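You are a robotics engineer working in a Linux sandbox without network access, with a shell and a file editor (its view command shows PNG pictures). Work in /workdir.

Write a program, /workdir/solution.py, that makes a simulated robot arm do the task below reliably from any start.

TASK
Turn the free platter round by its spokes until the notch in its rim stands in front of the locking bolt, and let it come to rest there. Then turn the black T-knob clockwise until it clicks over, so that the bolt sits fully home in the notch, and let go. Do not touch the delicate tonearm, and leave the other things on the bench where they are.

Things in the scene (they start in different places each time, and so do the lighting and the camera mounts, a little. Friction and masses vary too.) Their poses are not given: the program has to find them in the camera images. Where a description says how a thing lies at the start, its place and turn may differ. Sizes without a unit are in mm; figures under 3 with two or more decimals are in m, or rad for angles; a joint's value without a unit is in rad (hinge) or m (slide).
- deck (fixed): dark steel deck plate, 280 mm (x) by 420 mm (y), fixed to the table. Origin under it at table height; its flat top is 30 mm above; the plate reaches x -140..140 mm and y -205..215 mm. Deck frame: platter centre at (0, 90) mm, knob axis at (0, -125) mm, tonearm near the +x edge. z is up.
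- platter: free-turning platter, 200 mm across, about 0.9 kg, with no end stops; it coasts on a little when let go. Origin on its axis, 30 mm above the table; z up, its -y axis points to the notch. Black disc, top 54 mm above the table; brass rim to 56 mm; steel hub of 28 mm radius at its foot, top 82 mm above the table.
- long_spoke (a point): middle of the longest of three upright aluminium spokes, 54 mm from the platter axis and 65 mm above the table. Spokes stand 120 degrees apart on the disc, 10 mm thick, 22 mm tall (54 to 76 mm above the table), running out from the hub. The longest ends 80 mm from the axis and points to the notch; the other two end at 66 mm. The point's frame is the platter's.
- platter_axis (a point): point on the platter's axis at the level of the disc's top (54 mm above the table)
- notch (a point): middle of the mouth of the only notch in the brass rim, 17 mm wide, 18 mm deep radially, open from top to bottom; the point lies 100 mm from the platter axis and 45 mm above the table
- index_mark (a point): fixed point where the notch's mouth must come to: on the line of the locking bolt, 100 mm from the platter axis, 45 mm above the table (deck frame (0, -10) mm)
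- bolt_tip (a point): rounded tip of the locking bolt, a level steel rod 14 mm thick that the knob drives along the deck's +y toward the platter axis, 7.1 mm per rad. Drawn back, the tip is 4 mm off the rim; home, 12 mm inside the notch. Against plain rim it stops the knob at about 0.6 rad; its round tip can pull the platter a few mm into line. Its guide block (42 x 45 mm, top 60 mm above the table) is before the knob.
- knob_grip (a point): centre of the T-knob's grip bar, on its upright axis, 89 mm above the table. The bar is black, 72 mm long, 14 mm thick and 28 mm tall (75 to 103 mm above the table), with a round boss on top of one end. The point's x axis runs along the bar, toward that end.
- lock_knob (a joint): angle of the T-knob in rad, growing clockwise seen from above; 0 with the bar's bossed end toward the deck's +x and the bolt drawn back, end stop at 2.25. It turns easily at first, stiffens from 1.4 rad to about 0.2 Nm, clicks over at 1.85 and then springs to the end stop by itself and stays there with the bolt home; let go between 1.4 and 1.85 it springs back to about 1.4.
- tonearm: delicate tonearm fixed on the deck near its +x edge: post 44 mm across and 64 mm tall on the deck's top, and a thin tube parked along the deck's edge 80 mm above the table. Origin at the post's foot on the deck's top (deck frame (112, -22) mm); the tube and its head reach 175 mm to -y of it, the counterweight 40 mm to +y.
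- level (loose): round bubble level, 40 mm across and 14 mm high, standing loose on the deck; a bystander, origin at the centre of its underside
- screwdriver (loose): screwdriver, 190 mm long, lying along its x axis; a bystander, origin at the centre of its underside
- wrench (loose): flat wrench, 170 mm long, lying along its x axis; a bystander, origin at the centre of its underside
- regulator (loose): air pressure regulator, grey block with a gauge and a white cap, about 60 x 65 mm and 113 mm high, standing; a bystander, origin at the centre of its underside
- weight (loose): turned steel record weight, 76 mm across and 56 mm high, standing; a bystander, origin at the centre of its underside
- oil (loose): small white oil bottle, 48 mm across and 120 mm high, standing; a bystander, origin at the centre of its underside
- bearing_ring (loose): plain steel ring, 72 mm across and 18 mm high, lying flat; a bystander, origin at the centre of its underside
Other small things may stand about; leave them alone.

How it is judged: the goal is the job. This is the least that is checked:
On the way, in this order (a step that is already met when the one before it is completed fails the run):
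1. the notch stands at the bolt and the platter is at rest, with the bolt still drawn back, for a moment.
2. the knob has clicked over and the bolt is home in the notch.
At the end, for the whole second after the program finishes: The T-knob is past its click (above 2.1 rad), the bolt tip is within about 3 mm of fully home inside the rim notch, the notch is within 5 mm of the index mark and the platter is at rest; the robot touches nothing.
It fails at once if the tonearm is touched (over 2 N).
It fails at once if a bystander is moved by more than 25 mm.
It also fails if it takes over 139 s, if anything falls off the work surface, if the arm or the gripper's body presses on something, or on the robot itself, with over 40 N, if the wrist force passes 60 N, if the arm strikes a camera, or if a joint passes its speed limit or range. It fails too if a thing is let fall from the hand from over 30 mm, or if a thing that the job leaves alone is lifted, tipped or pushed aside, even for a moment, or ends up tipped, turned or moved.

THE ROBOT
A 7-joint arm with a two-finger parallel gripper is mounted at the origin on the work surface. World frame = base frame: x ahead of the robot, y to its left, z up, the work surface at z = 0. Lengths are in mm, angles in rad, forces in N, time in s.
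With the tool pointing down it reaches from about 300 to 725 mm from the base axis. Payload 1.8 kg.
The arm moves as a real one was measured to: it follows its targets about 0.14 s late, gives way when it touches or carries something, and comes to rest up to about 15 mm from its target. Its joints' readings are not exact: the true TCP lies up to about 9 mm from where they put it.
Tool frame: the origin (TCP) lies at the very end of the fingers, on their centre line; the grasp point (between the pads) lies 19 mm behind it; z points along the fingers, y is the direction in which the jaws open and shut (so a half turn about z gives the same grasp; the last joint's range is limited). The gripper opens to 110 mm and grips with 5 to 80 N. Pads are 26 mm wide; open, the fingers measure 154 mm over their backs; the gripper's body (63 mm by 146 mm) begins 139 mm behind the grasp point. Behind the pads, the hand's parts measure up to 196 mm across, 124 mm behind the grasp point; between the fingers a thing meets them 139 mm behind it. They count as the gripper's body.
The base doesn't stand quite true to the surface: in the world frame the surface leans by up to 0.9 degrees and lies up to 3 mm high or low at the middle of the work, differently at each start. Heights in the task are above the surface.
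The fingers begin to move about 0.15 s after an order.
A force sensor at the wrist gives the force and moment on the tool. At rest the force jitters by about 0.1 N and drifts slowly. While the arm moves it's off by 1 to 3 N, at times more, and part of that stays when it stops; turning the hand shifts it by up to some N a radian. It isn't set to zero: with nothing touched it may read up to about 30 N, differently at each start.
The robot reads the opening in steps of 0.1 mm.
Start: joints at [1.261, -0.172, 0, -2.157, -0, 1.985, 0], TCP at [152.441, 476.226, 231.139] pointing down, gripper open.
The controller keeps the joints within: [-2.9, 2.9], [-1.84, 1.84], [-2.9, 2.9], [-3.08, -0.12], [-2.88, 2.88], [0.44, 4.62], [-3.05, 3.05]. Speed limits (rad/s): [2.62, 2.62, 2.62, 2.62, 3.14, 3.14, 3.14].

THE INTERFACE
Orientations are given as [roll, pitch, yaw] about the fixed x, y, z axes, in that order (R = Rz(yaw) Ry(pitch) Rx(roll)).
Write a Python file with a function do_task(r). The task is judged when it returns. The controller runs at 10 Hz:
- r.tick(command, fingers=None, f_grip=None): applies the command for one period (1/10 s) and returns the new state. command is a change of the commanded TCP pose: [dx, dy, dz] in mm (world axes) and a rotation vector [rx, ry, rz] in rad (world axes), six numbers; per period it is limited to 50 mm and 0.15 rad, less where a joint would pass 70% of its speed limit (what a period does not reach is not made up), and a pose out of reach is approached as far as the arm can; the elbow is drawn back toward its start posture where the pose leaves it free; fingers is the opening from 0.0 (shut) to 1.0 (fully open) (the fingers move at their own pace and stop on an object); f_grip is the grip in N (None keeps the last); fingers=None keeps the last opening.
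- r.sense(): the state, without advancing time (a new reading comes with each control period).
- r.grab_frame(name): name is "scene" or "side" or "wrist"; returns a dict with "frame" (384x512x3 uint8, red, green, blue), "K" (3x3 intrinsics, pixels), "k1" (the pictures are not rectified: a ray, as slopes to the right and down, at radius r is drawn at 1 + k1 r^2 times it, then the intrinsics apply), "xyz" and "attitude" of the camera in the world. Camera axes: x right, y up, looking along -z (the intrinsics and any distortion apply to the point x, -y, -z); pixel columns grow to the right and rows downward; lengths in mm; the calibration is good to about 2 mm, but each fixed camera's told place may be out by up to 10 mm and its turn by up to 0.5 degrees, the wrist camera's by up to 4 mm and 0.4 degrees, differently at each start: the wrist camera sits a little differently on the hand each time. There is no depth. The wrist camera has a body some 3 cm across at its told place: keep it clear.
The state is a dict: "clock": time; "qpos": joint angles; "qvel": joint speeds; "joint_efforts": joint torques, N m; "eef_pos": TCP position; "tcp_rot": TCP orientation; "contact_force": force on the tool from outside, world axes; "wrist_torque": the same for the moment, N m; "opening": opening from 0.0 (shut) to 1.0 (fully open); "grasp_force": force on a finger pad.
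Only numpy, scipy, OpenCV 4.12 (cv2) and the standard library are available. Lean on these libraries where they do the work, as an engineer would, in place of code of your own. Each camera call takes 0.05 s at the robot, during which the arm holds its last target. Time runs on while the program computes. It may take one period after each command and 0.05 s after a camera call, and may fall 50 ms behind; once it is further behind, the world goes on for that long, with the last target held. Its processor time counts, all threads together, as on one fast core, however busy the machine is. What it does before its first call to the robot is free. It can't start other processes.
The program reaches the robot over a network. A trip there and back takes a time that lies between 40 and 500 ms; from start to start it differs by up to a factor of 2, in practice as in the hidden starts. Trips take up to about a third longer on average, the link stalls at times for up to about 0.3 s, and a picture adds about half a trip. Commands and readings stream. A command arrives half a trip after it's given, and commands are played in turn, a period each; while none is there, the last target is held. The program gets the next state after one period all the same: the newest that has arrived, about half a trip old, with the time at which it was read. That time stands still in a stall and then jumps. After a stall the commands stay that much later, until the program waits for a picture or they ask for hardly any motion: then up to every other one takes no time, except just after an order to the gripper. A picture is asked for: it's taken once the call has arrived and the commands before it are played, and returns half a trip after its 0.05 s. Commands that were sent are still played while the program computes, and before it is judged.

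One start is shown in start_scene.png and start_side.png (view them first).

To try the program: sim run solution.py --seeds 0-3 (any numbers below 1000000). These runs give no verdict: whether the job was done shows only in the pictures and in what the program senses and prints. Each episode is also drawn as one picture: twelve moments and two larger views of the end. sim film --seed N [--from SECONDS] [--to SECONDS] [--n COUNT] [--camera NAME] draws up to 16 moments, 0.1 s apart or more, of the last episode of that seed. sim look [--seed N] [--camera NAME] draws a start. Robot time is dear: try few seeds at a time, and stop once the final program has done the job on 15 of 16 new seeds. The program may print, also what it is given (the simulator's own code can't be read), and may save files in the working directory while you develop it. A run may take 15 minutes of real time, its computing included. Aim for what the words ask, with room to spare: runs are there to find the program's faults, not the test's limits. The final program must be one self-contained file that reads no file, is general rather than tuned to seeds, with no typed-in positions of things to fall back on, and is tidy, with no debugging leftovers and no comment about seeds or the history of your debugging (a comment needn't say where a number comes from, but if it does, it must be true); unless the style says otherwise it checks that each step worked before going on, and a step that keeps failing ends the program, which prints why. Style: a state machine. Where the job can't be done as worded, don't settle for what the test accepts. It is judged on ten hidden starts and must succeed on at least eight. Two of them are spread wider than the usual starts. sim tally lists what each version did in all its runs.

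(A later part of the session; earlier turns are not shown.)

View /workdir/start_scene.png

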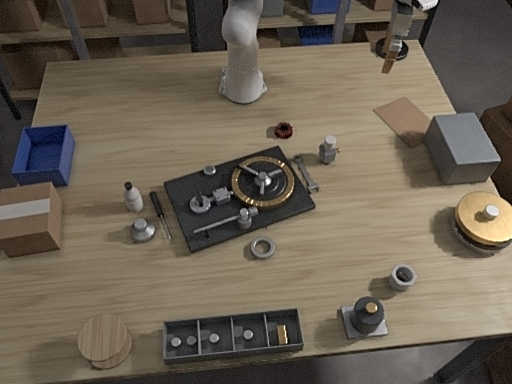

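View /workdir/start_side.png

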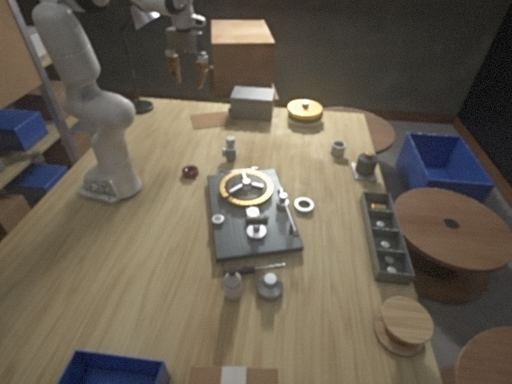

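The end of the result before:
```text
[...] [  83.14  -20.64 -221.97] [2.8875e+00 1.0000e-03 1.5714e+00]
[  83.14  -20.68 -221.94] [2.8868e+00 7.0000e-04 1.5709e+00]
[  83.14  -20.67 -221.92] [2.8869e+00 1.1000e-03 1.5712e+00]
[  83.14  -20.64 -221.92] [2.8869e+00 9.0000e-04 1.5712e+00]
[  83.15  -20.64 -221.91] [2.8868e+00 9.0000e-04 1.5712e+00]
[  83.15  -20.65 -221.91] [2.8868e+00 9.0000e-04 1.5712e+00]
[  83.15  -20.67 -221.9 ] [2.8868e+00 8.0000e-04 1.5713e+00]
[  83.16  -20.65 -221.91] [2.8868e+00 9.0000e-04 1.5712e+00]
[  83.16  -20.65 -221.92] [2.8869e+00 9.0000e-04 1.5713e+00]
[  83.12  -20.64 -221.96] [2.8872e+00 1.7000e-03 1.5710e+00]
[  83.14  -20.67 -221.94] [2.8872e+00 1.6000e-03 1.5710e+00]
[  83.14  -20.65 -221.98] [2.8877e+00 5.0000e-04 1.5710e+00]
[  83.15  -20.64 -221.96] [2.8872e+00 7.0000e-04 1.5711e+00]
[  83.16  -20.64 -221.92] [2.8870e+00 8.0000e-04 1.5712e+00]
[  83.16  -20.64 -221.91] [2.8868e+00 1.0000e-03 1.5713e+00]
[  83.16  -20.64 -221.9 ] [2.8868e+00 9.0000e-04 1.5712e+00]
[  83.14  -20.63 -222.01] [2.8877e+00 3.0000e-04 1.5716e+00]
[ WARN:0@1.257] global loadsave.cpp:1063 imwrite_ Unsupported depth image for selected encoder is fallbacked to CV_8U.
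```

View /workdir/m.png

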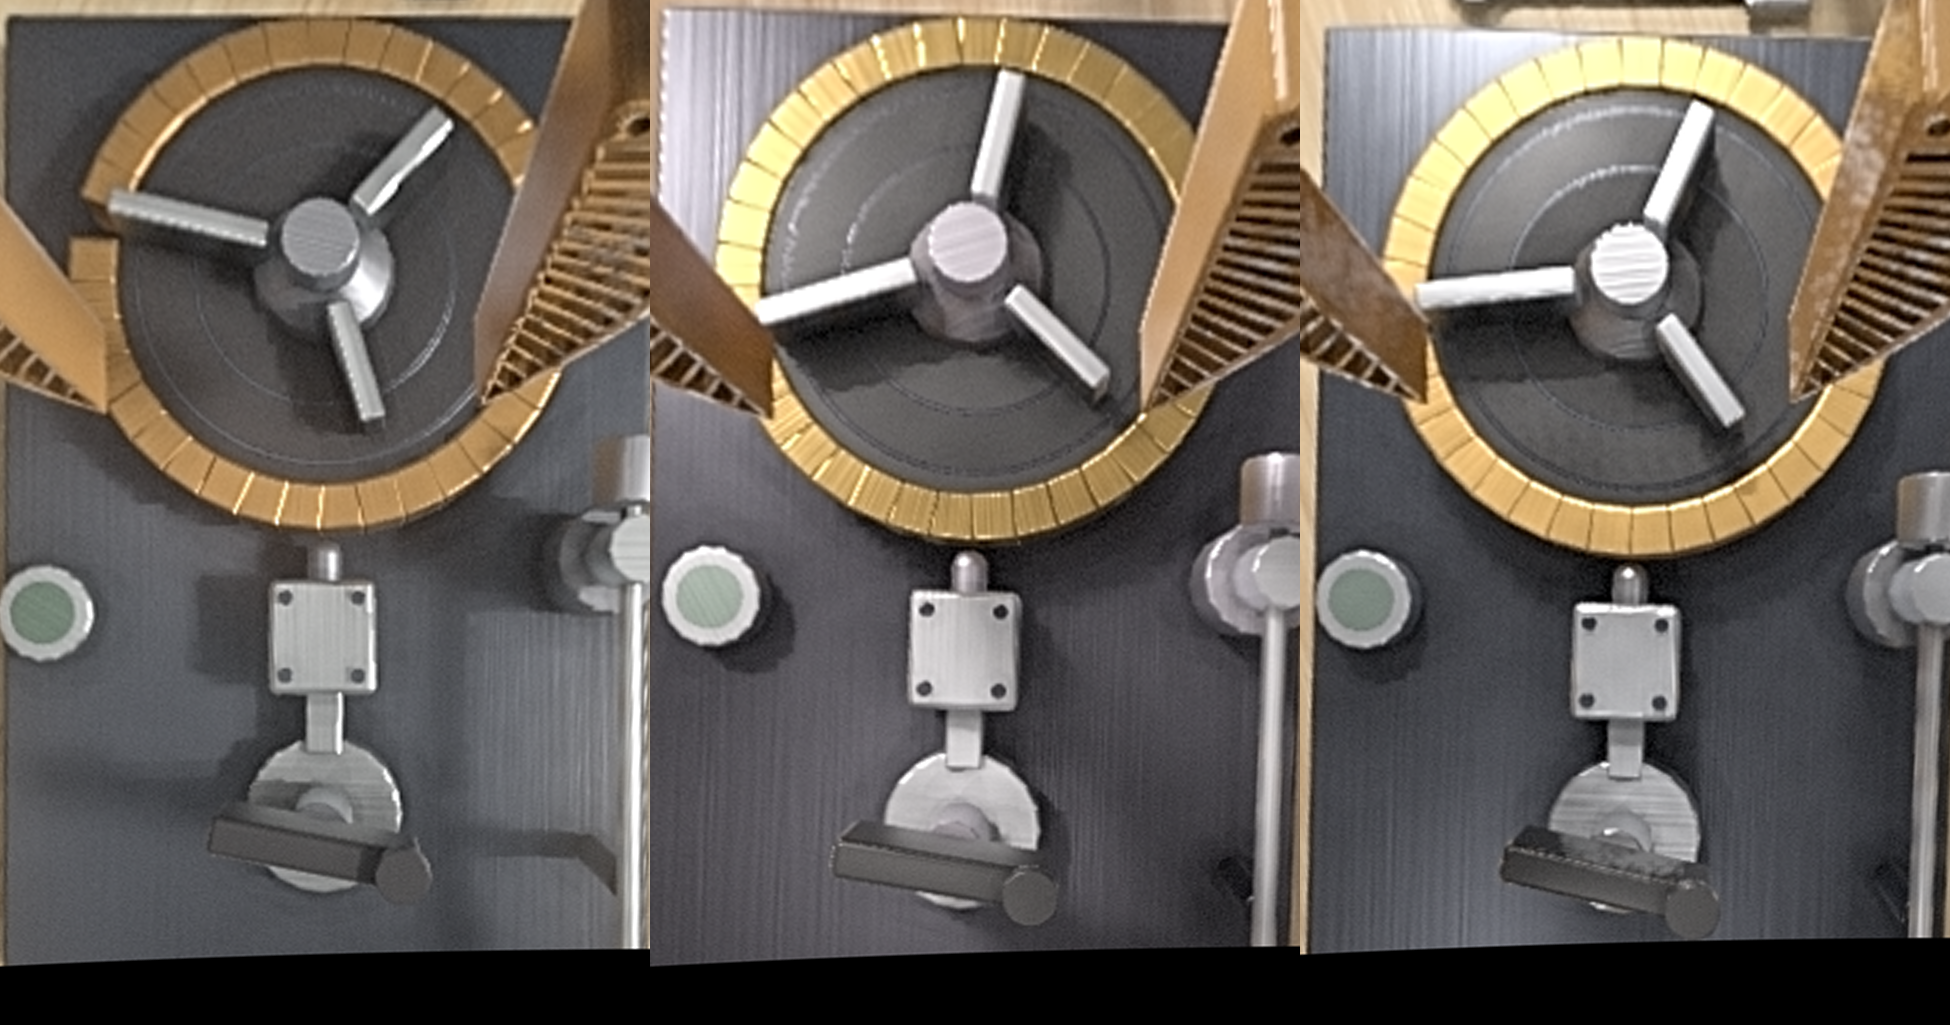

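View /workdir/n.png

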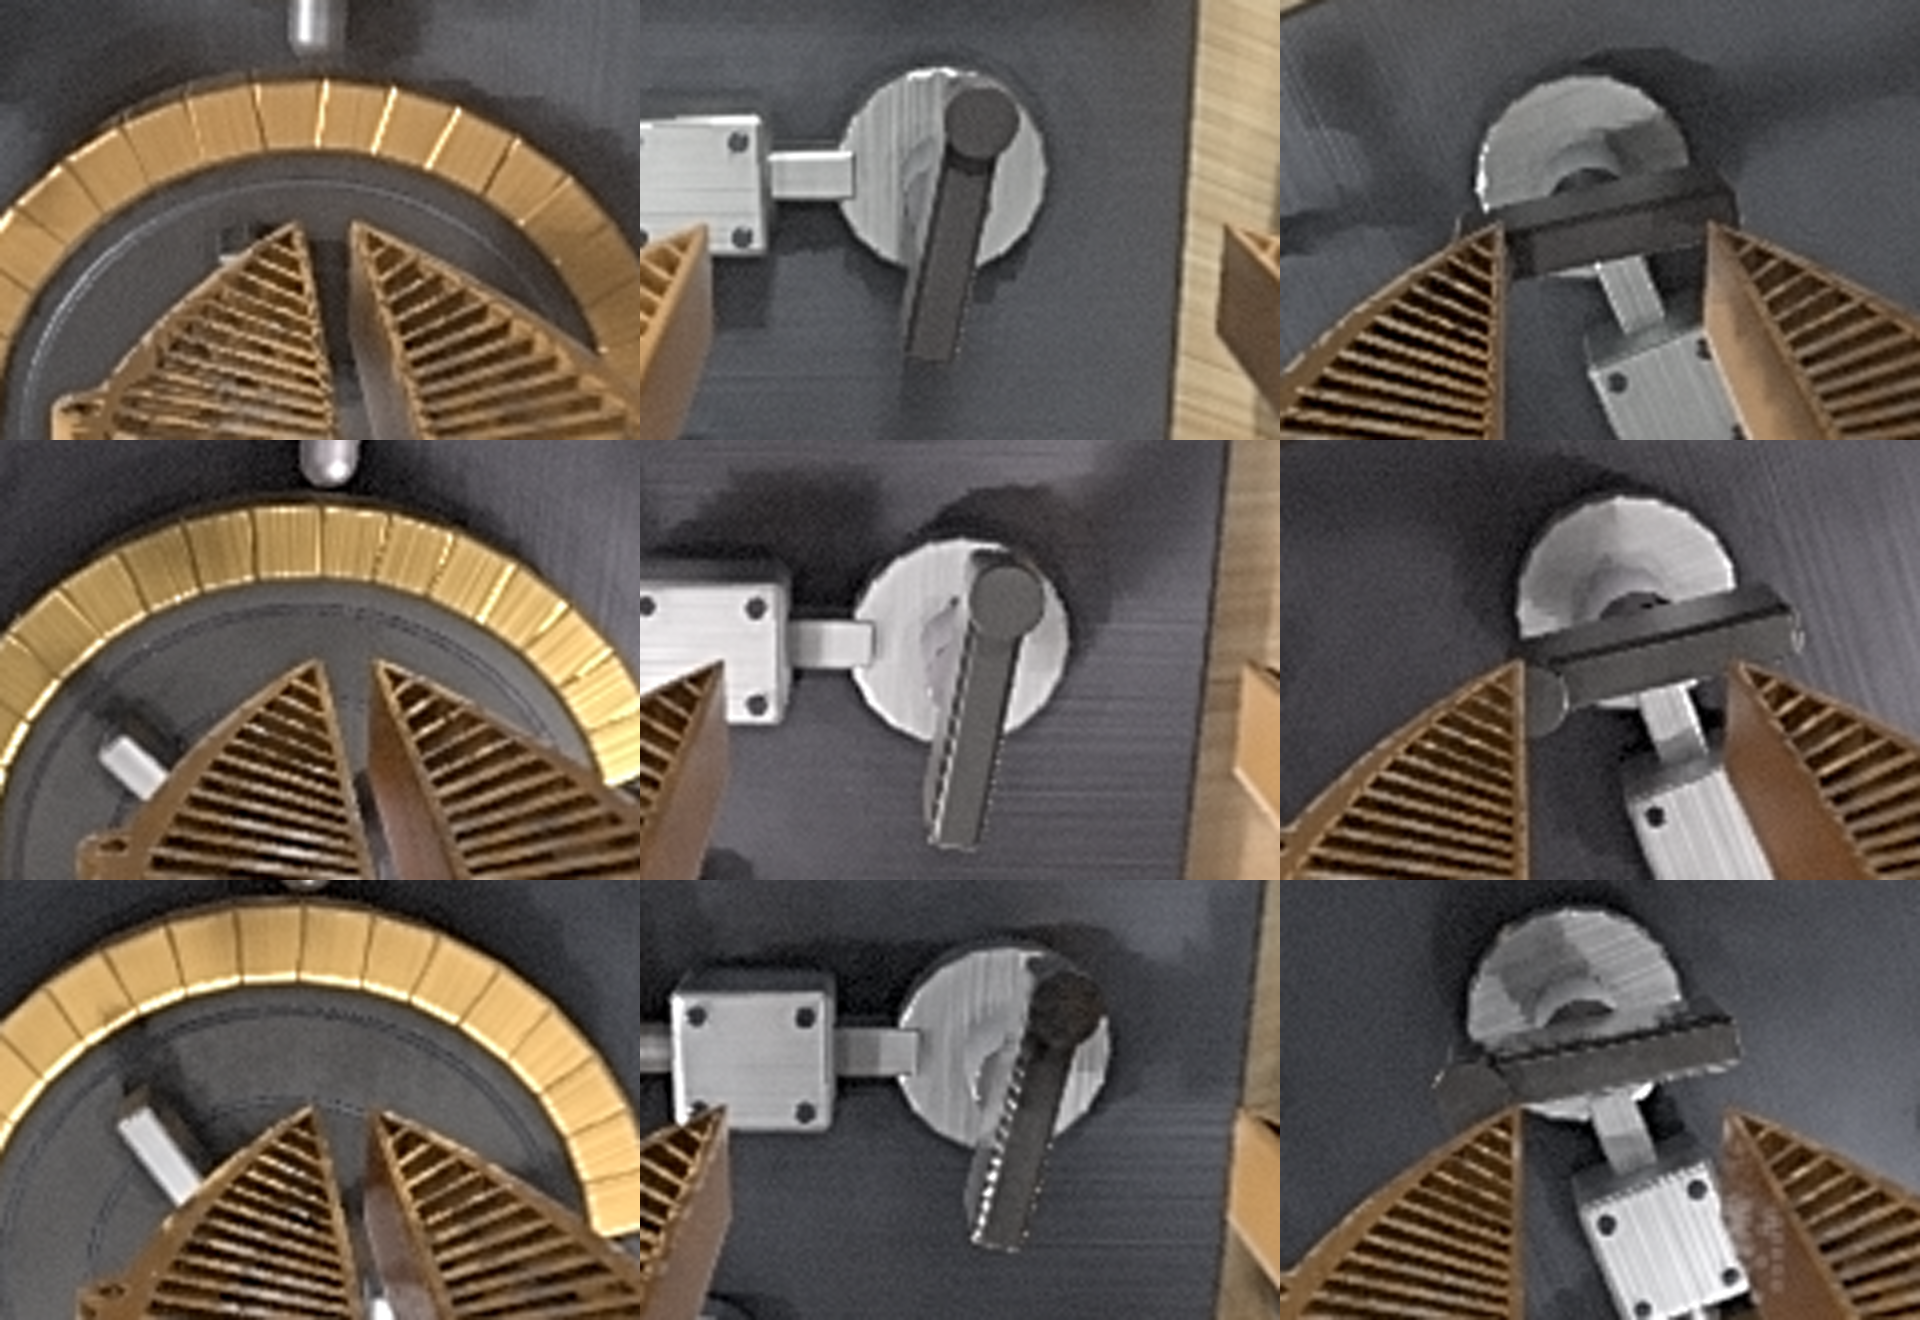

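```bash
cd /workdir; cat > vis.py <<'E'
"""Index the platter by a spoke, then lock it with the T-knob.

Lengths are in mm, angles in rad. A bearing is a direction in the world's xy plane.
"""
from dataclasses import dataclass

import cv2
import numpy as np
from scipy.ndimage import gaussian_filter1d, uniform_filter1d
from scipy.optimize import least_squares
from scipy.spatial.transform import Rotation

# The mechanism. Heights are above the table, radii from the platter's axis.
DECK_TOP, RIM_TOP, BOLT_TOP, BLOCK_TOP, SPOKE_TOP, BAR_TOP = 30, 56, 52, 60, 76, 103
DECK_X, DECK_Y = (-140, 140), (-295, 125)
RIM_INNER, RIM_OUTER, NOTCH_WIDTH = 82, 100, 17
BLOCK_RADIUS, BLOCK_SIZE, SCREW_PITCH = 146, (45, 42), (31, 29)
KNOB_RADIUS, BAR_LENGTH, BAR_THICKNESS, SPOKE_THICKNESS = 215, 72, 14, 10
FULL_OPENING = 110


class StepFailed(Exception):
    """A step's check did not pass."""


def wrap(angle):
    return (angle + np.pi) % (2 * np.pi) - np.pi


def unit(bearing):
    return np.stack([np.cos(bearing), np.sin(bearing)], -1)


def rot2(angle):
    return np.column_stack([unit(angle), unit(angle + np.pi / 2)])


def at_height(xy, z):
    return np.concatenate([xy, np.full(xy.shape[:-1] + (1,), z)], -1)


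def grid(xs, ys):
    return np.stack(np.meshgrid(xs, ys), -1)


def polar(centre, bearings, radii):
    """Points about a centre: a row for each bearing, a column for each radius."""
    return centre + unit(bearings)[:, None] * radii[None, :, None]


# ---------------------------------------------------------------- vision

class View:
    """A camera picture that can be read at world points."""

    def __init__(self, shot):
        red, green, blue = cv2.split(shot["frame"].astype(np.float32))
        self.yellow = (red + green) / 2 - blue
        self.white = np.minimum(np.minimum(red, green), blue)
        self.clear = np.ones_like(red)
        K = np.asarray(shot["K"])
        self.focal, self.principal, self.k1 = np.diag(K)[:2], K[:2, 2], shot["k1"]
        self.origin = np.asarray(shot["xyz"], float)
        self.axes = Rotation.from_euler("xyz", shot["attitude"]).as_matrix() * [1, -1, -1]

    def project(self, points):
        local = (points - self.origin) @ self.axes
        slopes = local[..., :2] / np.maximum(local[..., 2:], 1)
        r2 = np.minimum((slopes ** 2).sum(-1, keepdims=True), 4)
        return slopes * (1 + self.k1 * r2) * self.focal + self.principal

    def read(self, layer, xy, z):
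        pixels = self.project(at_height(xy, z)).astype(np.float32)
        return cv2.remap(layer, pixels, None, cv2.INTER_LINEAR)

    def sees(self, xy, z):
        return self.read(self.clear, xy, z) > 0.99

    def mask_fingers(self, state):
        """Mark what the fingers hide, with a margin for the camera's mounting."""
        tool = Rotation.from_euler("xyz", state["tcp_rot"])
        gap = state["opening"] * FULL_OPENING / 2
        for side in (-1, 1):
            corners = [(x, side * (gap + y), z)
                       for z, half_width, back in ((3, 13, 8), (-110, 20, 45))
                       for x in (-half_width, half_width) for y in (-5, back)]
            pixels = self.project(tool.apply(corners) + state["eef_pos"])
            cv2.fillConvexPoly(self.clear, cv2.convexHull(pixels.astype(np.int32)), 0)


def find_ring(view, around, reach, table):
    """Rough centre of a brass ring that is dark both inside and outside."""
    step = 4.0
    span = np.arange(-reach - 120, reach + 121, step)
    points = around + grid(span, span)
    brass = np.clip(view.read(view.yellow * view.clear, points, table + RIM_TOP) / 30, 0, 1)
    span = np.arange(-120, 121, step)
    radius = np.linalg.norm(grid(span, span), axis=-1)
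    kernel = np.zeros_like(radius)
    for low, high, weight in ((84, 98, 1), (35, 78, -0.5), (105, 119, -0.5)):
        band = (radius > low) & (radius < high)
        kernel[band] = weight / band.sum()
    _, score, _, (col, row) = cv2.minMaxLoc(cv2.filter2D(brass, -1, kernel))
    DBG('ring', score)
    if score < 0.35:
        raise StepFailed("no brass rim in the picture")
    return points[row, col]


def find_deck(view, centre):
    """Rough bearing of the bolt, from the dark deck's outline on the wooden table."""
    yaws = np.radians(np.arange(-180, 180, 2))
    score = np.zeros(len(yaws))
    for margin in (-25, -10, 10, 25):
        (x0, x1), (y0, y1) = np.add([DECK_X, DECK_Y], [-margin, margin])
        corners = np.array([(x0, y0), (x1, y0), (x1, y1), (x0, y1)])
        outline = np.linspace(corners, np.roll(corners, 1, 0), 30).reshape(-1, 2)
        points = np.array([centre + outline @ rot2(yaw).T for yaw in yaws])
        wood = np.clip(view.read(view.yellow, points, DECK_TOP) / 20, 0, 1)
        score += np.sign(margin) * wood.mean(1) / 2
    DBG('deck', score.max())
    if score.max() < 0.3:
        raise StepFailed("no deck around the brass rim")
    return yaws[score.argmax()] - np.pi / 2


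def fit_rim(view, centre, table, fit_height=False):
    """Platter centre and table height, from the two edges of the rim's top."""
    bearings = np.radians(np.arange(0, 360, 2))
    offsets = np.arange(-9, 9, 0.25)
    for _ in range(2):
        z = table + RIM_TOP
        points, radii, sides = [], [], []
        for radius, side in ((RIM_INNER, -1), (RIM_OUTER, 1)):
            rays = polar(centre, bearings, radius + offsets)
            drop = -side * gaussian_filter1d(view.read(view.yellow, rays, z), 4, order=1)
            good = view.sees(rays, z).all(1) & (drop.max(1) > 1)
            if side > 0:    # where the outer wall shows, the top's edge has no contrast
                good &= unit(bearings) @ (view.origin[:2] - centre) < RIM_OUTER + 10
            points.extend(rays[good, drop.argmax(1)[good]])
            radii.extend([radius] * good.sum())
            sides.extend([side] * good.sum())
        if len(points) < 30:
            raise StepFailed("too little of the rim in view")
        slopes = (np.array(points) - view.origin[:2]) / (view.origin[2] - z)
        radii, sides = np.array(radii), np.array(sides)

        def misfit(p):
            x, y, rise, bloom = p
            hits = view.origin[:2] + slopes * (view.origin[2] - z - rise)
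            errors = np.linalg.norm(hits - (x, y), axis=1) - radii - sides * bloom
            return np.append(errors, [bloom, 0 if fit_height else 100 * rise])

        fit = least_squares(misfit, [*centre, 0, 0], loss="soft_l1", f_scale=0.4)
        centre, table = fit.x[:2], table + fit.x[2]
    DBG('rim', len(points), np.median(np.abs(fit.fun)), fit.x[3])
    if np.median(np.abs(fit.fun)) > 1.2:
        raise StepFailed("the rim's edges do not fit a circle")
    return centre, table


def find_block(view, centre, table, bearing):
    """Centre of the bolt's guide block: a bright plate with four dark screws."""
    step = 0.4
    span = np.arange(-65, 66) * step
    folded = np.abs(grid(span, span))
    plate = (folded < np.divide(BLOCK_SIZE, 2)).all(-1)
    screws = np.linalg.norm(folded - np.divide(SCREW_PITCH, 2), axis=-1) < 3
    template = (plate & ~screws).astype(np.float32)

    def detail(image):
        return cv2.GaussianBlur(image, None, 2) - cv2.GaussianBlur(image, None, 8)

    for reach in (35, 5):
        patch = grid(BLOCK_RADIUS + np.arange(-34, 34, step), np.arange(-26 - reach, 26 + reach, step))
        points = centre + patch @ rot2(bearing).T
        image = view.read(view.white, points, table + BLOCK_TOP)
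        match = cv2.matchTemplate(detail(image), detail(template), cv2.TM_CCOEFF_NORMED)
        _, score, _, (col, row) = cv2.minMaxLoc(match)
        block = points[row + len(span) // 2, col + len(span) // 2]
        bearing = np.arctan2(*(block - centre)[::-1])
    DBG('block', score, np.linalg.norm(block - centre))
    if score < 0.45:
        raise StepFailed("the bolt's guide block is not in view")
    return bearing


def find_long_spoke(sightings):
    """Rough bearing of the long spoke: of the three, the one that faces a gap in the rim."""
    bearings = np.radians(np.arange(360))
    bright, brass, seen = np.zeros((3, 360))
    for s in sightings:
        tops = polar(s.centre, bearings, np.arange(36, 63, 2))
        bright += s.view.read(s.view.white * s.view.clear, tops, s.table + SPOKE_TOP).mean(1)
        rim = polar(s.centre, bearings, np.arange(87, 97))
        visible = s.view.sees(rim, s.table + RIM_TOP).all(1)
        yellow = s.view.read(s.view.yellow, rim, s.table + RIM_TOP).mean(1)
        brass += visible * yellow / np.median(yellow[visible])
        seen += visible
    first = uniform_filter1d(bright.reshape(3, 120).sum(0), 11, mode="wrap").argmax()
    spokes = first + np.array([0, 120, 240])
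    brass, seen = uniform_filter1d([brass, seen], 5, mode="wrap")[:, spokes]
    brass = (brass + 0.05) / (seen + 0.1)
    DBG('spokes', *brass, *seen)
    if np.diff(np.sort(brass))[0] < 0.2:
        raise StepFailed("cannot tell which spoke points to the notch")
    return bearings[spokes[brass.argmin()]]


def find_notch(s, near):
    """Bearing of the notch: midway between the two ends of the brass."""
    step = np.radians(0.1)
    bearings = near + np.arange(-220, 221) * step
    radii = np.arange(88, 97.0)
    rim = polar(s.centre, bearings, radii)
    yellow = s.view.read(s.view.yellow, rim, s.table + RIM_TOP).mean(1)
    visible = s.view.sees(rim, s.table + RIM_TOP).all(1)
    slope = gaussian_filter1d(yellow, 6, order=1) * visible
    width, slack = round(NOTCH_WIDTH / radii.mean() / step), 15
    start = slack + (slope[width:] - slope[:-width])[slack:-slack].argmax()
    left = start - slack + slope[start - slack:start + slack].argmin()
    right = start + width - slack + slope[start + width - slack:start + width + slack].argmax()
    DBG('notch', (right-left)*step*92, np.median(yellow[left:right]) / np.median(yellow))
    if not visible[left:right].all() or np.median(yellow[left:right]) > 0.5 * np.median(yellow):
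        raise StepFailed("the notch is not where it was expected")
    return (bearings[left] + bearings[right]) / 2


def find_knob_angle(s):
    """Angle of the knob, from the two long edges of the bar's top."""
    angles = np.arange(-0.3, 2.6, 0.02)
    step = 0.5
    patch = grid(np.arange(-33, 17.0), np.arange(-14, 14.1, step))
    axis = s.centre + KNOB_RADIUS * unit(s.bolt)
    width = round(BAR_THICKNESS / step)
    scores = []
    for angle in angles:
        points = axis + patch @ rot2(s.bolt + np.pi / 2 - angle).T
        image = np.log(s.view.read(s.view.white, points, s.table + BAR_TOP) + 20)
        slope = gaussian_filter1d(image, 1.5, axis=0, order=1)
        edge = np.abs(np.tanh(slope / 0.04).mean(1))
        scores.append((edge[width:] + edge[:-width]).max() / 2)
    sc=np.array(scores);DBG('knob', sc.max(), sc[np.abs(angles-angles[sc.argmax()])>.4].max())
    if max(scores) < 0.4:
        raise StepFailed("the knob's bar is not in view")
    return angles[np.argmax(scores)]


@dataclass
class Sighting:
    """The mechanism as one wrist picture places it."""
    view: View
    centre: np.ndarray
    table: float
    bolt: float
E
cat > t1.py <<'E'
import vis,glob,pickle,time
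from vis import *
vis.DBG=lambda n,*a:print('   ',n,np.round(a,2),end='')
for g in sorted(glob.glob('d/w_*')):
    o,l=pickle.load(open(g,'rb'));v=View(o[0]);c=find_ring(v,np.array([550,0]),400,0);b=find_deck(v,c);print(c,b)
    S=[];A=[];B=[];ims=[]
    for i,f in enumerate(o[1:]):
        t=time.time()
        v=View(f);v.mask_fingers(f['s']);ims.append(f['frame']*(.6+.4*v.clear[...,None]))
        try:
            c1=find_ring(v,c,40,0) if i==0 else S[0].centre
            c1,z=fit_rim(v,c1,0,True)
            A.append(np.hstack([np.eye(2),rot2(f['s']['tcp_rot'][2])]));B.append(c1)
            b1=find_block(v,c1,z,b);s=Sighting(v,c1,z,b1);S.append(s)
            print('\n',i,np.round(c1,1),round(z,1),round(b1,4),end='')
            if i in(0,2,3,4,5): print(' K',round(find_knob_angle(s),2),end='')
            n=find_long_spoke([s]);n1=find_notch(s,n);print(' N',round(n-b1,3),round(n1-b1,4),round(time.time()-t,2))
        except StepFailed as e: print(i,e)
    x=np.linalg.lstsq(np.vstack(A),np.hstack(B),rcond=None)[0];print(x,np.round(np.vstack(A)@x-np.hstack(B),1))
cv2.imwrite('m.png',np.vstack([np.hstack(ims[:3]),np.hstack(ims[3:6])])[...,::-1].astype(np.uint8))
E
python3 t1.py
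```

View /workdir/m.png

```text
    ring [0.8]    deck [0.81][546. 156.] -1.186823891356144
    ring [0.79]    rim [3.07e+02 2.00e-01 2.00e-01]    block [  0.69 142.8 ]
 0 [540.3 158.9] 5.8 -1.1896    knob [0.67 0.23] K 0.18    spokes [0.96 0.09 0.95 1.   0.8  1.  ]    notch [19.43  0.23]0 the notch is not where it was expected
    rim [2.78e+02 2.50e-01 2.50e-01]    block [  0.59 142.4 ]
 1 [540.1 159. ] 5.4 -1.1896    spokes [1.   0.09 0.94 1.   1.   1.  ]    notch [15.09  0.08] N 4.488 4.4935 0.05
    rim [174.     0.29   0.38]    block [  0.62 142.  ]
 2 [543.6 160.7] 6.3 -1.1925    knob [0.82 0.19] K 0.2    spokes [0.92 0.29 1.07 1.   1.   1.  ]    notch [14.13  0.32] N 4.491 4.4894 0.11
    rim [98.    0.18  0.13]    block [  0.59 142.4 ]
 3 [543.3 160.7] 6.1 -1.1924    knob [0.8  0.25] K 0.18    spokes [0.94 0.5  0.73 1.   0.   1.  ]    notch [17.02  0.39]3 the notch is not where it was expected
    rim [176.     0.28   0.39]    block [  0.62 142.  ]
 4 [543.7 160.6] 6.3 -1.1925    knob [0.76 0.23] K 0.2    spokes [0.93 0.29 1.06 1.   1.   1.  ]    notch [14.77  0.33] N 4.491 4.4719 0.11
    rim [1.98e+02 1.50e-01 4.10e-01]    block [  0.51 142.  ]
 5 [540.6 156.6] 5.0 -1.1925    knob [0.78 0.27] K 0.2    spokes [0.88 0.34 1.14 1.   0.8  1.  ]    notch [19.43  0.34] N 4.491 4.4065 0.13
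    rim [46.    0.16  0.23]    block [  0.51 141.2 ]
 6 [544.8 156. ] 9.7 -1.1897    spokes [0.5  0.5  1.26 0.   0.   1.  ]6 cannot tell which spoke points to the notch
    rim [2.79e+02 2.00e-01 1.40e-01]    block [  0.82 142.4 ]
 7 [542.8 155.9] 5.7 -1.1924    spokes [1.02 0.09 0.94 1.   1.   1.  ]    notch [14.13  0.1 ] N 4.491 4.4911 0.06
[542.8529555  157.42641439  -1.79315941   1.63470191] [ 0.3 -0.6  0.5 -0.8  0.  -1.   0.4 -1.  -0.  -0.9 -0.   1.7 -0.3  3.2
 -0.8 -0.7]
    ring [0.75]    deck [0.73][522. 156.] -1.6406094968746698
    ring [0.81]    rim [3.12e+02 2.00e-01 1.80e-01]    block [  0.74 142.  ]
 0 [524.6 157.4] 11.6 -1.6716    knob [0.89 0.21] K 0.14    spokes [0.96 0.06 0.9  1.   1.   1.  ]    notch [16.7   0.13] N 5.023 5.0348 0.13
    rim [2.79e+02 1.80e-01 1.50e-01]    block [  0.7 141.6]
 1 [524.4 157.5] 11.2 -1.6717    spokes [1.   0.05 1.01 1.   1.   1.  ]    notch [13.65  0.04] N 5.023 5.0236 0.05
    rim [1.87e+02 3.90e-01 1.40e-01]    block [  0.78 142.4 ]
 2 [523.5 160.6] 11.6 -1.6687    knob [0.89 0.24] K 0.14    spokes [0.95 0.5  0.83 1.   0.   1.  ]    notch [17.02  1.35]2 the notch is not where it was expected
    rim [114.     0.35  -0.64]    block [  0.61 142.4 ]
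 3 [523.3 160. ] 16.2 -1.6687    knob [0.74 0.33] K 0.14    spokes [0.88 0.5  1.16 1.   0.   1.  ]    notch [14.61  0.98]3 the notch is not where it was expected
    rim [1.93e+02 3.40e-01 1.70e-01]    block [  0.78 142.4 ]
 4 [523.4 160.5] 11.9 -1.6687    knob [0.92 0.23] K 0.14    spokes [0.93 0.5  0.85 1.   0.   1.  ]    notch [17.02  1.28]4 the notch is not where it was expected
    rim [2.04e+02 6.10e-01 1.90e-01]    block [  0.6 142.8]
 5 [525.2 154.9] 11.1 -1.677    knob [0.78 0.28] K 0.14    spokes [1.03 0.5  0.93 1.   0.   1.  ]    notch [17.02  0.66]5 the notch is not where it was expected
    rim [40.    0.1   0.47]    block [  0.53 142.8 ]
 6 [524.7 160.9] 9.1 -1.6741    spokes [0.5  0.5  1.03 0.   0.   1.  ]6 cannot tell which spoke points to the notch
    rim [2.89e+02 1.60e-01 1.30e-01]    block [  0.74 142.  ]
 7 [528.4 158.2] 11.0 -1.6744    spokes [0.93 0.5  0.79 1.   0.   0.6 ]    notch [14.61  1.2 ]7 the notch is not where it was expected
[525.98557803 159.13412884  -1.03022546  -2.52121755] [ 0.2 -0.7  0.4 -0.8  0.  -0.3  0.2  0.2  0.1 -0.2 -0.4  1.8 -0.5  0.3
 -0.  -0.3]
    ring [0.84]    deck [0.78][602. 144.] -1.8849555921538759
    ring [0.86]    rim [3.12e+02 2.00e-01 3.20e-01]    block [  0.69 141.6 ]
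 0 [603.4 137. ] 6.3 -1.9132    knob [0.79 0.34] K 0.2    spokes [1.12 0.07 0.92 1.   1.   1.  ]    notch [14.13  0.09] N 4.845 4.8384 0.14
    rim [2.82e+02 1.40e-01 3.80e-01]    block [  0.62 141.6 ]
 1 [602.9 137.5] 5.8 -1.9104    spokes [1.09 0.05 0.88 1.   1.   1.  ]    notch [13.81  0.04] N 4.843 4.8443 0.06
    rim [201.     0.73   0.57]    block [  0.73 140.8 ]
 2 [606.4 140.6] 9.4 -1.9191    knob [0.57 0.29] K 0.22    spokes [0.96 0.5  0.95 1.   0.   1.  ]    notch [14.61  1.73]2 the notch is not where it was expected
    rim [135.     0.9   -0.18]    block [  0.76 141.6 ]
 3 [606.  141.5] 7.0 -1.916    knob [0.58 0.26] K -0.06    spokes [0.5  0.5  0.92 0.   0.   1.  ]3 cannot tell which spoke points to the notch
    rim [211.     0.5    0.65]    block [  0.76 142.  ]
 4 [606.5 141.8] 8.2 -1.9187    knob [0.67 0.27] K 0.18    spokes [0.98 0.5  0.94 1.   0.   1.  ]    notch [14.61  1.18]4 the notch is not where it was expected
    rim [207.     0.38   0.84]    block [  0.72 143.2 ]
 5 [604.2 135.1] 5.8 -1.9157    knob [0.53 0.31] K 0.16    spokes [0.71 0.5  1.   1.   0.   1.  ]    notch [17.02  1.68]5 the notch is not where it was expected
    rim [44.    0.41 -1.31]    block [  0.35 143.6 ]6 the bolt's guide block is not in view
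    rim [280.     0.33   0.49]    block [  0.68 140.8 ]
 7 [609.  134.3] 5.6 -1.919    spokes [0.98 0.5  0.87 1.   0.   1.  ]    notch [14.61  0.49]7 the notch is not where it was expected
[606.25817445 137.06252192  -2.11953871  -1.38512066] [ 0.4 -0.7  0.9 -1.2 -0.8 -1.1 -0.5 -2.  -0.9 -2.3 -0.4  1.4  3.3  5.6
 -2.1  0.3]
```

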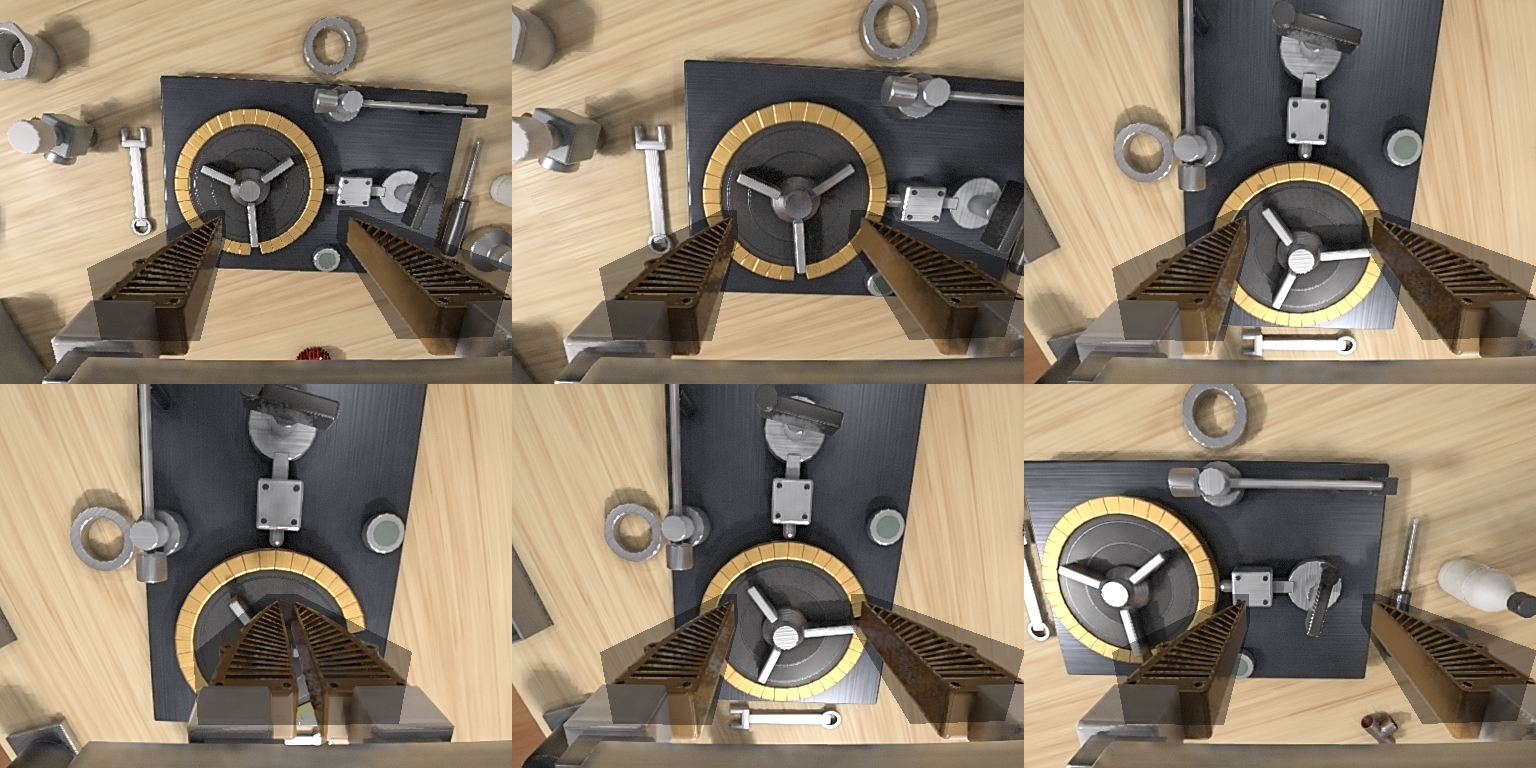

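```bash
cd /workdir; python3 - <<'E'
s=open('vis.py').read()
s=s.replace("= 146, (45, 42), (31, 29)","= 142, (45, 42), (31, 29)")
s=s.replace("""    offsets = np.arange(-9, 9, 0.25)
    for _ in range(2):
        z =""","""    for reach in (10, 4):
        offsets = np.arange(-reach, reach, 0.25)
        z =""")
s=s.replace("(-110, 20, 45)","(-140, 22, 50)").replace("BOLT_TOP, ","").replace("56, 52, 60","56, 60")
s=s.replace('"""Centre of the bolt\'s guide block:','"""Bearing of the bolt\'s guide block:')
open('vis.py','w').write(s)
E
cat > mot.py <<'E'


# ---------------------------------------------------------------- motion

PERIOD = 0.1
WRIST_LIMIT = 2.8       # of the last joint, with a margin
FORCE_LIMIT = 25
LEVER = 60              # weighs a turn of the hand against a shift, mm per rad
TRIM_GAIN = 0.1
TRIM_LIMIT = np.array([18, 18, 18, 0.04, 0.04, 0.04])


def hand_down(yaw):
    return Rotation.from_euler("xyz", [np.pi, 0, yaw])


class Arm:
    """Moves the downward hand through poses (x, y, z, yaw).

    Joint friction and sag leave the arm off its target, so an integrated trim is
    added to the commanded pose.
    """

    def __init__(self, robot):
        self.robot = robot
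        self.state = robot.sense()
        self.pose = np.append(self.state["eef_pos"], self.state["tcp_rot"][2])
        self.sent = self.pose[:3], hand_down(self.pose[3])
        self.trail = [self.pose] * 9
        self.trim = np.zeros(6)
        self.tare()

    def tare(self):
        self.unloaded = self.state

    @property
    def force(self):
        return self.state["contact_force"] - self.unloaded["contact_force"]

    @property
    def twist(self):
        return self.state["wrist_torque"][2] - self.unloaded["wrist_torque"][2]

    @property
    def gap(self):
        return self.state["opening"] * FULL_OPENING

    def error(self, pose):
        turn = hand_down(pose[3]) * Rotation.from_euler("xyz", self.state["tcp_rot"]).inv()
        return np.append(pose[:3] - self.state["eef_pos"], turn.as_rotvec())

    def path_error(self):
        """Error to the nearest recent pose, so that mere delay is not trimmed."""
        recent = np.linspace(self.trail[:-4], self.trail[1:-3], 12).reshape(-1, 4)
        distance = np.hypot(np.linalg.norm(recent[:, :3] - self.state["eef_pos"], axis=1),
                            LEVER * wrap(recent[:, 3] - self.state["tcp_rot"][2]))
        return self.error(recent[distance.argmin()])

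    def step(self, pose, trimming=True, force_limit=FORCE_LIMIT, **gripper):
        position = pose[:3] + self.trim[:3]
        attitude = Rotation.from_rotvec(self.trim[3:]) * hand_down(pose[3])
        command = np.append(position - self.sent[0], (attitude * self.sent[1].inv()).as_rotvec())
        clock = self.state["clock"]
        self.state = self.robot.tick(command, **gripper)
        self.pose, self.sent, self.trail = pose, (position, attitude), self.trail[1:] + [pose]
        LOG(self)
        if trimming and self.state["clock"] > clock:
            error = np.clip(self.path_error(), -TRIM_LIMIT / 2, TRIM_LIMIT / 2)
            self.trim = np.clip(self.trim + TRIM_GAIN * error, -TRIM_LIMIT, TRIM_LIMIT)
        if np.linalg.norm(self.force) > force_limit:
            raise StepFailed(f"unexpected force of {np.linalg.norm(self.force):.0f} N on the hand")

    @staticmethod
    def progress(seconds):
        """Shares of a move, one a period, eased in and out; seconds is its time at top speed."""
        rates = np.convolve(np.ones(int(seconds / PERIOD) + 1), np.hanning(9)[1:-1])
        return np.cumsum(rates) / rates.sum()

    def move(self, xy, z, yaw, speed=200, **options):
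        start, change = self.pose, np.array([*xy, z, yaw]) - self.pose
        for share in self.progress(max(np.linalg.norm(change[:3]) / speed, abs(change[3]) / 1.2)):
            self.step(start + share * change, **options)

    def arc(self, centre, angle, rate):
        """The poses that swing the hand about an upright axis."""
        start = self.pose
        for turned in angle * self.progress(abs(angle) / rate):
            yield np.array([*(centre + rot2(turned) @ (start[:2] - centre)), start[2], start[3] + turned])

    def wait(self, seconds):
        for _ in range(round(seconds / PERIOD)):
            self.step(self.pose, trimming=False)

    def settle(self, tolerance):
        for count in range(40):
            self.step(self.pose)
            miss = np.linalg.norm(self.error(self.pose)[:3])
            if count >= 4 and miss < tolerance:
                return
        if miss > 2 * tolerance:
            raise StepFailed(f"the hand stays {miss:.0f} mm from its target")

    def fingers(self, gap, grip=None):
        """Order an opening and wait until the fingers have stopped."""
        self.step(self.pose, False, np.inf, fingers=gap / FULL_OPENING, f_grip=grip)
        start, gaps = self.state["clock"], {}
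        for _ in range(40):
            self.step(self.pose, False, np.inf)
            gaps[self.state["clock"]] = self.gap
            if self.state["clock"] > start + 1.0 and np.ptp(list(gaps.values())[-3:]) < 0.3:
                return

    def pinch(self, xy, z, yaw, thickness, grip):
        """Come down astride an upright bar and close on it."""
        self.step(self.pose, fingers=(thickness + FINGER_PLAY) / FULL_OPENING)
        self.move(xy, self.pose[2], yaw)
        self.move(xy, z + 32, yaw, speed=80)
        self.settle(3)
        self.tare()
        self.move(xy, z, yaw, speed=25, force_limit=10)
        self.settle(2)
        self.fingers(0, grip)
        self.check_grip(thickness)

    def check_grip(self, thickness):
        if abs(self.gap - thickness) > 4:
            raise StepFailed(f"the fingers are {self.gap:.0f} mm apart on a bar of {thickness} mm")

    def let_go(self, z):
        """Open the fingers where they are, and rise straight up to at least z."""
        if self.gap < FINGER_PLAY:
            self.fingers(self.gap + FINGER_PLAY)
        self.move(self.pose[:2], max(z, self.pose[2]), self.pose[3], speed=100, force_limit=np.inf)


def wrist_can_reach(xy, yaw):
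    """With the hand down, the last joint's angle is about the hand's azimuth less its yaw."""
    return abs(np.arctan2(xy[1], xy[0]) - yaw) < WRIST_LIMIT


# ---------------------------------------------------------------- the job

SURVEY_HEIGHT, TRAVEL_HEIGHT = 165, 140
SPOKE_GRIP_RADIUS, SPOKE_GRIP_HEIGHT, SPOKE_GRIP_FORCE = 55, 63, 8
KNOB_GRIP_HEIGHT, KNOB_GRIP_FORCE = 84, 30
BOSS_CLEARANCE = 3      # the knob is held this far off its axis, away from the boss
FINGER_PLAY = 30        # opening beyond a bar's thickness when passing it
KNOB_RELEASE, KNOB_LOCKED = 2.18, 2.12
JAM_TORQUE = 0.45
NOTCH_AIM, NOTCH_TOLERANCE = 0.7, 1.8
MAX_FAILURES, DEADLINE = 3, 125


class Job:
    """The state machine: each state is a method that returns the next, or None when done."""

    def __init__(self, robot):
        self.robot = robot
        self.arm = Arm(robot)
        self.centre = self.bolt = self.notch = None
        self.knob_axis = self.knob_angle = None
        self.table = 0.0
        self.camera_error = np.zeros(2)     # turns with the hand's yaw
        self.on_long_spoke = False

    def run(self):
        after_failure = {
            self.locate: self.locate,
            self.survey: self.locate,
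            self.grip_spoke: self.survey,
            self.turn_platter: self.survey,
            self.align_notch: self.check_platter,
            self.check_platter: self.survey,
            self.grip_knob: self.check_platter,
            self.turn_knob: self.check_platter,
            self.check_lock: self.check_platter,
        }
        failures = dict.fromkeys(after_failure, 0)
        state = self.locate
        while state:
            name = state.__name__
            if self.arm.state["clock"] > DEADLINE:
                self.let_go()
                print(f"Gave up: out of time before {name}.")
                return
            DBG('\n'+name, self.arm.state["clock"])
            try:
                state = state()
            except StepFailed as reason:
                print(f"{name} failed: {reason}")
                self.let_go()
                failures[state] += 1
                if failures[state] == MAX_FAILURES:
                    print(f"Gave up: {name} failed {MAX_FAILURES} times.")
                    return
                state = after_failure[state]

    def let_go(self):
        self.arm.let_go(self.table + TRAVEL_HEIGHT)

    def wrist_view(self):
        self.arm.wait(0.4)
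        view = View(self.robot.grab_frame("wrist"))
        view.mask_fingers(self.robot.sense())
        return view

    def sight_notch(self, near):
        """Look at rim, block and notch; return the sighting and the notch's miss along the rim."""
        view = self.wrist_view()
        expected = self.centre + rot2(self.arm.pose[3]) @ self.camera_error
        centre, table = fit_rim(view, expected, self.table)
        sighting = Sighting(view, centre, table, find_block(view, centre, table, self.bolt))
        offset = wrap(find_notch(sighting, near) - sighting.bolt)
        self.notch = self.bolt + offset
        DBG('MISS', offset * RIM_OUTER); DBG('\n')
        return sighting, offset * RIM_OUTER

    def inspect(self):
        """From above the bolt's line, measure the knob; return the resting notch's miss."""
        yaw = self.bolt + np.pi / 2
        self.arm.step(self.arm.pose, fingers=1.0)
        self.arm.move(self.centre + rot2(yaw) @ (-83, -170), self.table + TRAVEL_HEIGHT, yaw)
        _, before = self.sight_notch(self.notch)
        sighting, miss = self.sight_notch(self.notch)
        if abs(miss - before) > 1:
            raise StepFailed("the platter is not at rest")
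        self.knob_angle = find_knob_angle(sighting)
        self.knob_axis = (sighting.centre + KNOB_RADIUS * unit(sighting.bolt)
                          - rot2(yaw) @ self.camera_error)
        DBG('KNOB', self.knob_angle, *self.knob_axis)
        return (miss + before) / 2

    # States

    def locate(self):
        """Find the deck roughly in the scene camera, anywhere in front of the robot."""
        view = View(self.robot.grab_frame("scene"))
        self.centre = find_ring(view, np.array([400, 0]), 400, 0)
        self.bolt = find_deck(view, self.centre)
        return self.survey

    def survey(self):
        """Measure the platter at three yaws of the hand, which also tells the camera's error."""
        sightings, rows = [], []
        azimuth = np.arctan2(self.centre[1], self.centre[0])
        for yaw in self.bolt + np.array([np.pi, np.pi / 2, 0]):
            yaw = np.clip(yaw, azimuth - WRIST_LIMIT, azimuth + WRIST_LIMIT)
            self.arm.step(self.arm.pose, fingers=1.0)
            self.arm.move(self.centre, self.table + SURVEY_HEIGHT, yaw)
            view = self.wrist_view()
            centre, table = fit_rim(view, find_ring(view, self.centre, 40, self.table),
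                                    self.table, fit_height=True)
            sightings.append(Sighting(view, centre, table, find_block(view, centre, table, self.bolt)))
            rows.append(np.hstack([np.eye(2), rot2(yaw)]))
            DBG('S', *centre, table, sightings[-1].bolt*100); DBG('\n')
        solution = np.linalg.lstsq(np.vstack(rows), np.hstack([s.centre for s in sightings]), rcond=None)[0]
        self.centre, self.camera_error = solution[:2], solution[2:]
        self.table = np.median([s.table for s in sightings])
        self.bolt += np.median([wrap(s.bolt - self.bolt) for s in sightings])
        self.notch = self.bolt + wrap(find_long_spoke(sightings) - self.bolt)
        DBG('SURVEY', *solution, self.table, self.bolt, self.notch-self.bolt)
        return self.grip_spoke

    def grip_spoke(self):
        """Take the long spoke with the camera outward, or the next one if the wrist cannot."""
        def grip_point(bearing):
            return self.centre + SPOKE_GRIP_RADIUS * unit(bearing)

        self.on_long_spoke = wrist_can_reach(grip_point(self.notch), self.notch)
        spoke = self.notch if self.on_long_spoke else self.notch + 2 * np.pi / 3
        self.arm.pinch(grip_point(spoke), self.table + SPOKE_GRIP_HEIGHT, spoke,
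                       SPOKE_THICKNESS, SPOKE_GRIP_FORCE)
        return self.turn_platter

    def turn_platter(self):
        """Carry the spoke round, stopping short so that the last bit goes the same way."""
        x, y = self.arm.state["eef_pos"][:2] - self.centre
        self.notch += wrap(np.arctan2(y, x) - self.arm.pose[3])
        to_go = self.bolt - self.notch
        short = 0.08 if self.on_long_spoke else 0.25
        angle = to_go - np.clip(to_go, -short, short)
        for pose in self.arm.arc(self.centre, angle, rate=0.4):
            self.arm.step(pose)
        self.arm.wait(0.5)
        self.arm.check_grip(SPOKE_THICKNESS)
        self.notch += angle
        if self.on_long_spoke:
            return self.align_notch
        self.let_go()
        return self.grip_spoke

    def align_notch(self):
        """Still holding the spoke, look and nudge in turn until the notch faces the bolt."""
        for _ in range(20):
            _, miss = self.sight_notch(self.bolt)
            if abs(miss) < NOTCH_AIM:
                self.let_go()
                return self.check_platter
            nudge = -np.sign(miss) * max(0.8 * abs(miss), 1.5 * NOTCH_AIM) / RIM_OUTER
            for pose in self.arm.arc(self.centre, nudge, rate=0.4):
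                self.arm.step(pose, trimming=False)
        raise StepFailed(f"the notch stays {abs(miss):.1f} mm off the bolt")

    def check_platter(self):
        """With the hand clear, see that the notch rests at the bolt."""
        miss = self.inspect()
        if abs(miss) > NOTCH_TOLERANCE:
            raise StepFailed(f"the notch rests {abs(miss):.1f} mm off the bolt")
        return self.grip_knob

    def grip_knob(self):
        bar = self.bolt + np.pi / 2 - self.knob_angle
        end = self.bolt + np.pi / 2 - KNOB_RELEASE
        yaw = bar if wrist_can_reach(self.knob_axis, end) else bar + np.pi
        self.arm.pinch(self.knob_axis - BOSS_CLEARANCE * unit(bar), self.table + KNOB_GRIP_HEIGHT, yaw,
                       BAR_THICKNESS, KNOB_GRIP_FORCE)
        return self.turn_knob

    def turn_knob(self):
        """Turn clockwise past the click; if the bolt jams, draw it back."""
        start = self.arm.pose[3]
        for pose in self.arm.arc(self.knob_axis, self.knob_angle - KNOB_RELEASE, rate=0.4):
            self.arm.step(pose)
            if self.arm.twist > JAM_TORQUE:
                for back in self.arm.arc(self.knob_axis, start - pose[3], rate=0.6):
                    self.arm.step(back)
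                raise StepFailed("the knob jammed")
        self.arm.wait(0.5)
        self.arm.check_grip(BAR_THICKNESS)
        self.let_go()
        return self.check_lock

    def check_lock(self):
        miss = self.inspect()
        found = f"knob at {self.knob_angle:.2f} rad, notch {abs(miss):.1f} mm off the bolt's line"
        if self.knob_angle < KNOB_LOCKED or abs(miss) > 2 * NOTCH_TOLERANCE:
            raise StepFailed(found)
        print(f"Locked: {found}.")
        return None


def do_task(r):
    Job(r).run()
E
cat > devtail.py <<'E'

import pickle
_L=[];_F=[];_ST=['']
def DBG(n,*a):
    if n.startswith('\n') and len(n)>1:_ST[0]=n[1:]
    print(' '+n,*['%.2f'%x for x in a],end='')
def LOG(a): _L.append((_ST[0],a.pose,a.trim,a.state,a.force,a.twist))
class W:
    def __init__(s,r): s.r=r;s.tick=r.tick;s.sense=r.sense
    def grab_frame(s,n):
        f=s.r.grab_frame(n);f['s']=s.r.sense();f['st']=_ST[0];_F.append(f);return f
def do_task(r):
    _L.clear();_F.clear();j=Job(W(r))
    try: j.run()
    finally:
        k=int(_F[0]['frame'].sum())%100000;print('file',k)
        pickle.dump((_F,_L,{a:b for a,b in vars(j).items() if a not in('robot','arm')}),open('d/r_%d.pkl'%k,'wb'))
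E
cat > mk.sh <<'E'
cat vis.py mot.py devtail.py > dev.py
cat vis.py mot.py | grep -v -E 'DBG\(|LOG\(' > solution.py
E
sh mk.sh; sim run dev.py --seeds 0-1
```

```text
seed 0: ran (83.23 s, 0.17 s of it while the program computed)
  peaks (forces smoothed over 0.04 s; joint_speed as a share of its limit): {'wrist_N': 7.42, 'joint_speed': 0.41}
  printed:
     
    locate 0.00 ring 0.78 deck 0.66 
    survey 0.00 ring 0.81 rim 299.00 0.16 0.34 block 0.69 142.00 S 629.55 -2.41 9.03 -197.45 
     ring 0.86 rim 313.00 0.15 0.38 block 0.68 141.60 S 625.25 0.56 9.12 -196.89 
     ring 0.79 rim 296.00 0.21 0.35 block 0.70 142.00 S 628.24 4.80 10.52 -197.17 
     spokes 0.98 0.06 0.96 2.00 3.00 3.00 SURVEY 628.88 1.20 -3.11 -1.96 9.12 -1.97 -2.06 
    grip_spoke 11.68 
    turn_platter 23.68 
    grip_spoke 32.17 
    turn_platter 44.27 
    align_notch 45.77 rim 115.00 0.22 0.21 block 0.76 142.40 notch 14.13 0.10 MISS -13.86 
     rim 114.00 0.37 0.14 block 0.75 142.40 notch 14.13 0.10 MISS -2.16 
     rim 111.00 0.31 0.11 block 0.76 142.40 notch 14.13 0.08 MISS -0.42 
     
    check_platter 53.43 rim 314.00 0.63 0.31 block 0.84 144.40 notch 13.17 0.07 MISS 0.38 
     rim 314.00 0.64 0.34 block 0.82 144.40 notch 12.69 0.05 MISS 0.40 
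     knob 0.93 0.29 KNOB 0.16 544.88 -197.09 
    grip_knob 57.04 
    turn_knob 67.74 
    check_lock 76.42 rim 312.00 0.62 0.35 block 0.81 144.40 notch 13.97 0.09 MISS 0.94 
     rim 312.00 0.68 0.32 block 0.83 144.40 notch 13.81 0.08 MISS 1.04 
     knob 0.97 0.34 KNOB 2.26 544.86 -197.11Locked: knob at 2.26 rad, notch 1.0 mm off the bolt's line.
    file 94309
seed 1: ran (77.77 s, 0.24 s of it while the program computed)
  peaks (forces smoothed over 0.04 s; joint_speed as a share of its limit): {'wrist_N': 6.53, 'joint_speed': 0.42}
  printed:
     
    locate 0.00 ring 0.81 deck 0.82 
    survey 0.00 ring 0.82 rim 306.00 0.16 0.16 block 0.81 142.40 S 542.88 156.43 5.59 -119.24 
     ring 0.80 rim 300.00 0.25 0.24 block 0.63 142.40 S 540.12 159.09 5.53 -118.96 
     ring 0.74 rim 304.00 0.22 0.21 block 0.66 142.40 S 543.31 161.97 5.87 -119.24 
     spokes 1.00 0.08 1.00 3.00 2.00 3.00 SURVEY 543.04 159.12 -2.56 1.18 5.59 -1.19 -1.79 
    grip_spoke 10.21 
    turn_platter 21.07 
    grip_spoke 28.71 
    turn_platter 40.50 
    align_notch 42.09 rim 116.00 0.12 0.19 block 0.63 142.00 notch 16.22 0.17 MISS -19.63 
     rim 118.00 0.15 0.17 block 0.59 142.40 notch 16.06 0.17 MISS -1.92 
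     rim 118.00 0.24 0.07 block 0.59 142.40 notch 15.90 0.17 MISS -0.44 
     
    check_platter 49.28 rim 313.00 0.20 0.31 block 0.65 142.00 notch 15.74 0.18 MISS -0.61 
     rim 313.00 0.20 0.30 block 0.67 142.00 notch 15.74 0.18 MISS -0.61 
     knob 0.81 0.19 KNOB 0.20 622.93 -43.39 
    grip_knob 52.62 
    turn_knob 63.15 
    check_lock 71.63 rim 308.00 0.16 0.32 block 0.66 142.00 notch 15.90 0.19 MISS -0.52 
     rim 308.00 0.16 0.32 block 0.65 142.00 notch 15.90 0.19 MISS -0.61 
     knob 0.92 0.22 KNOB 2.26 622.92 -43.44Locked: knob at 2.26 rad, notch 0.6 mm off the bolt's line.
    file 1233
seed 0 drawn, picture: /workdir/pics/film_7_0.png
seed 1 drawn, picture: /workdir/pics/film_7_1.png
2 run
```

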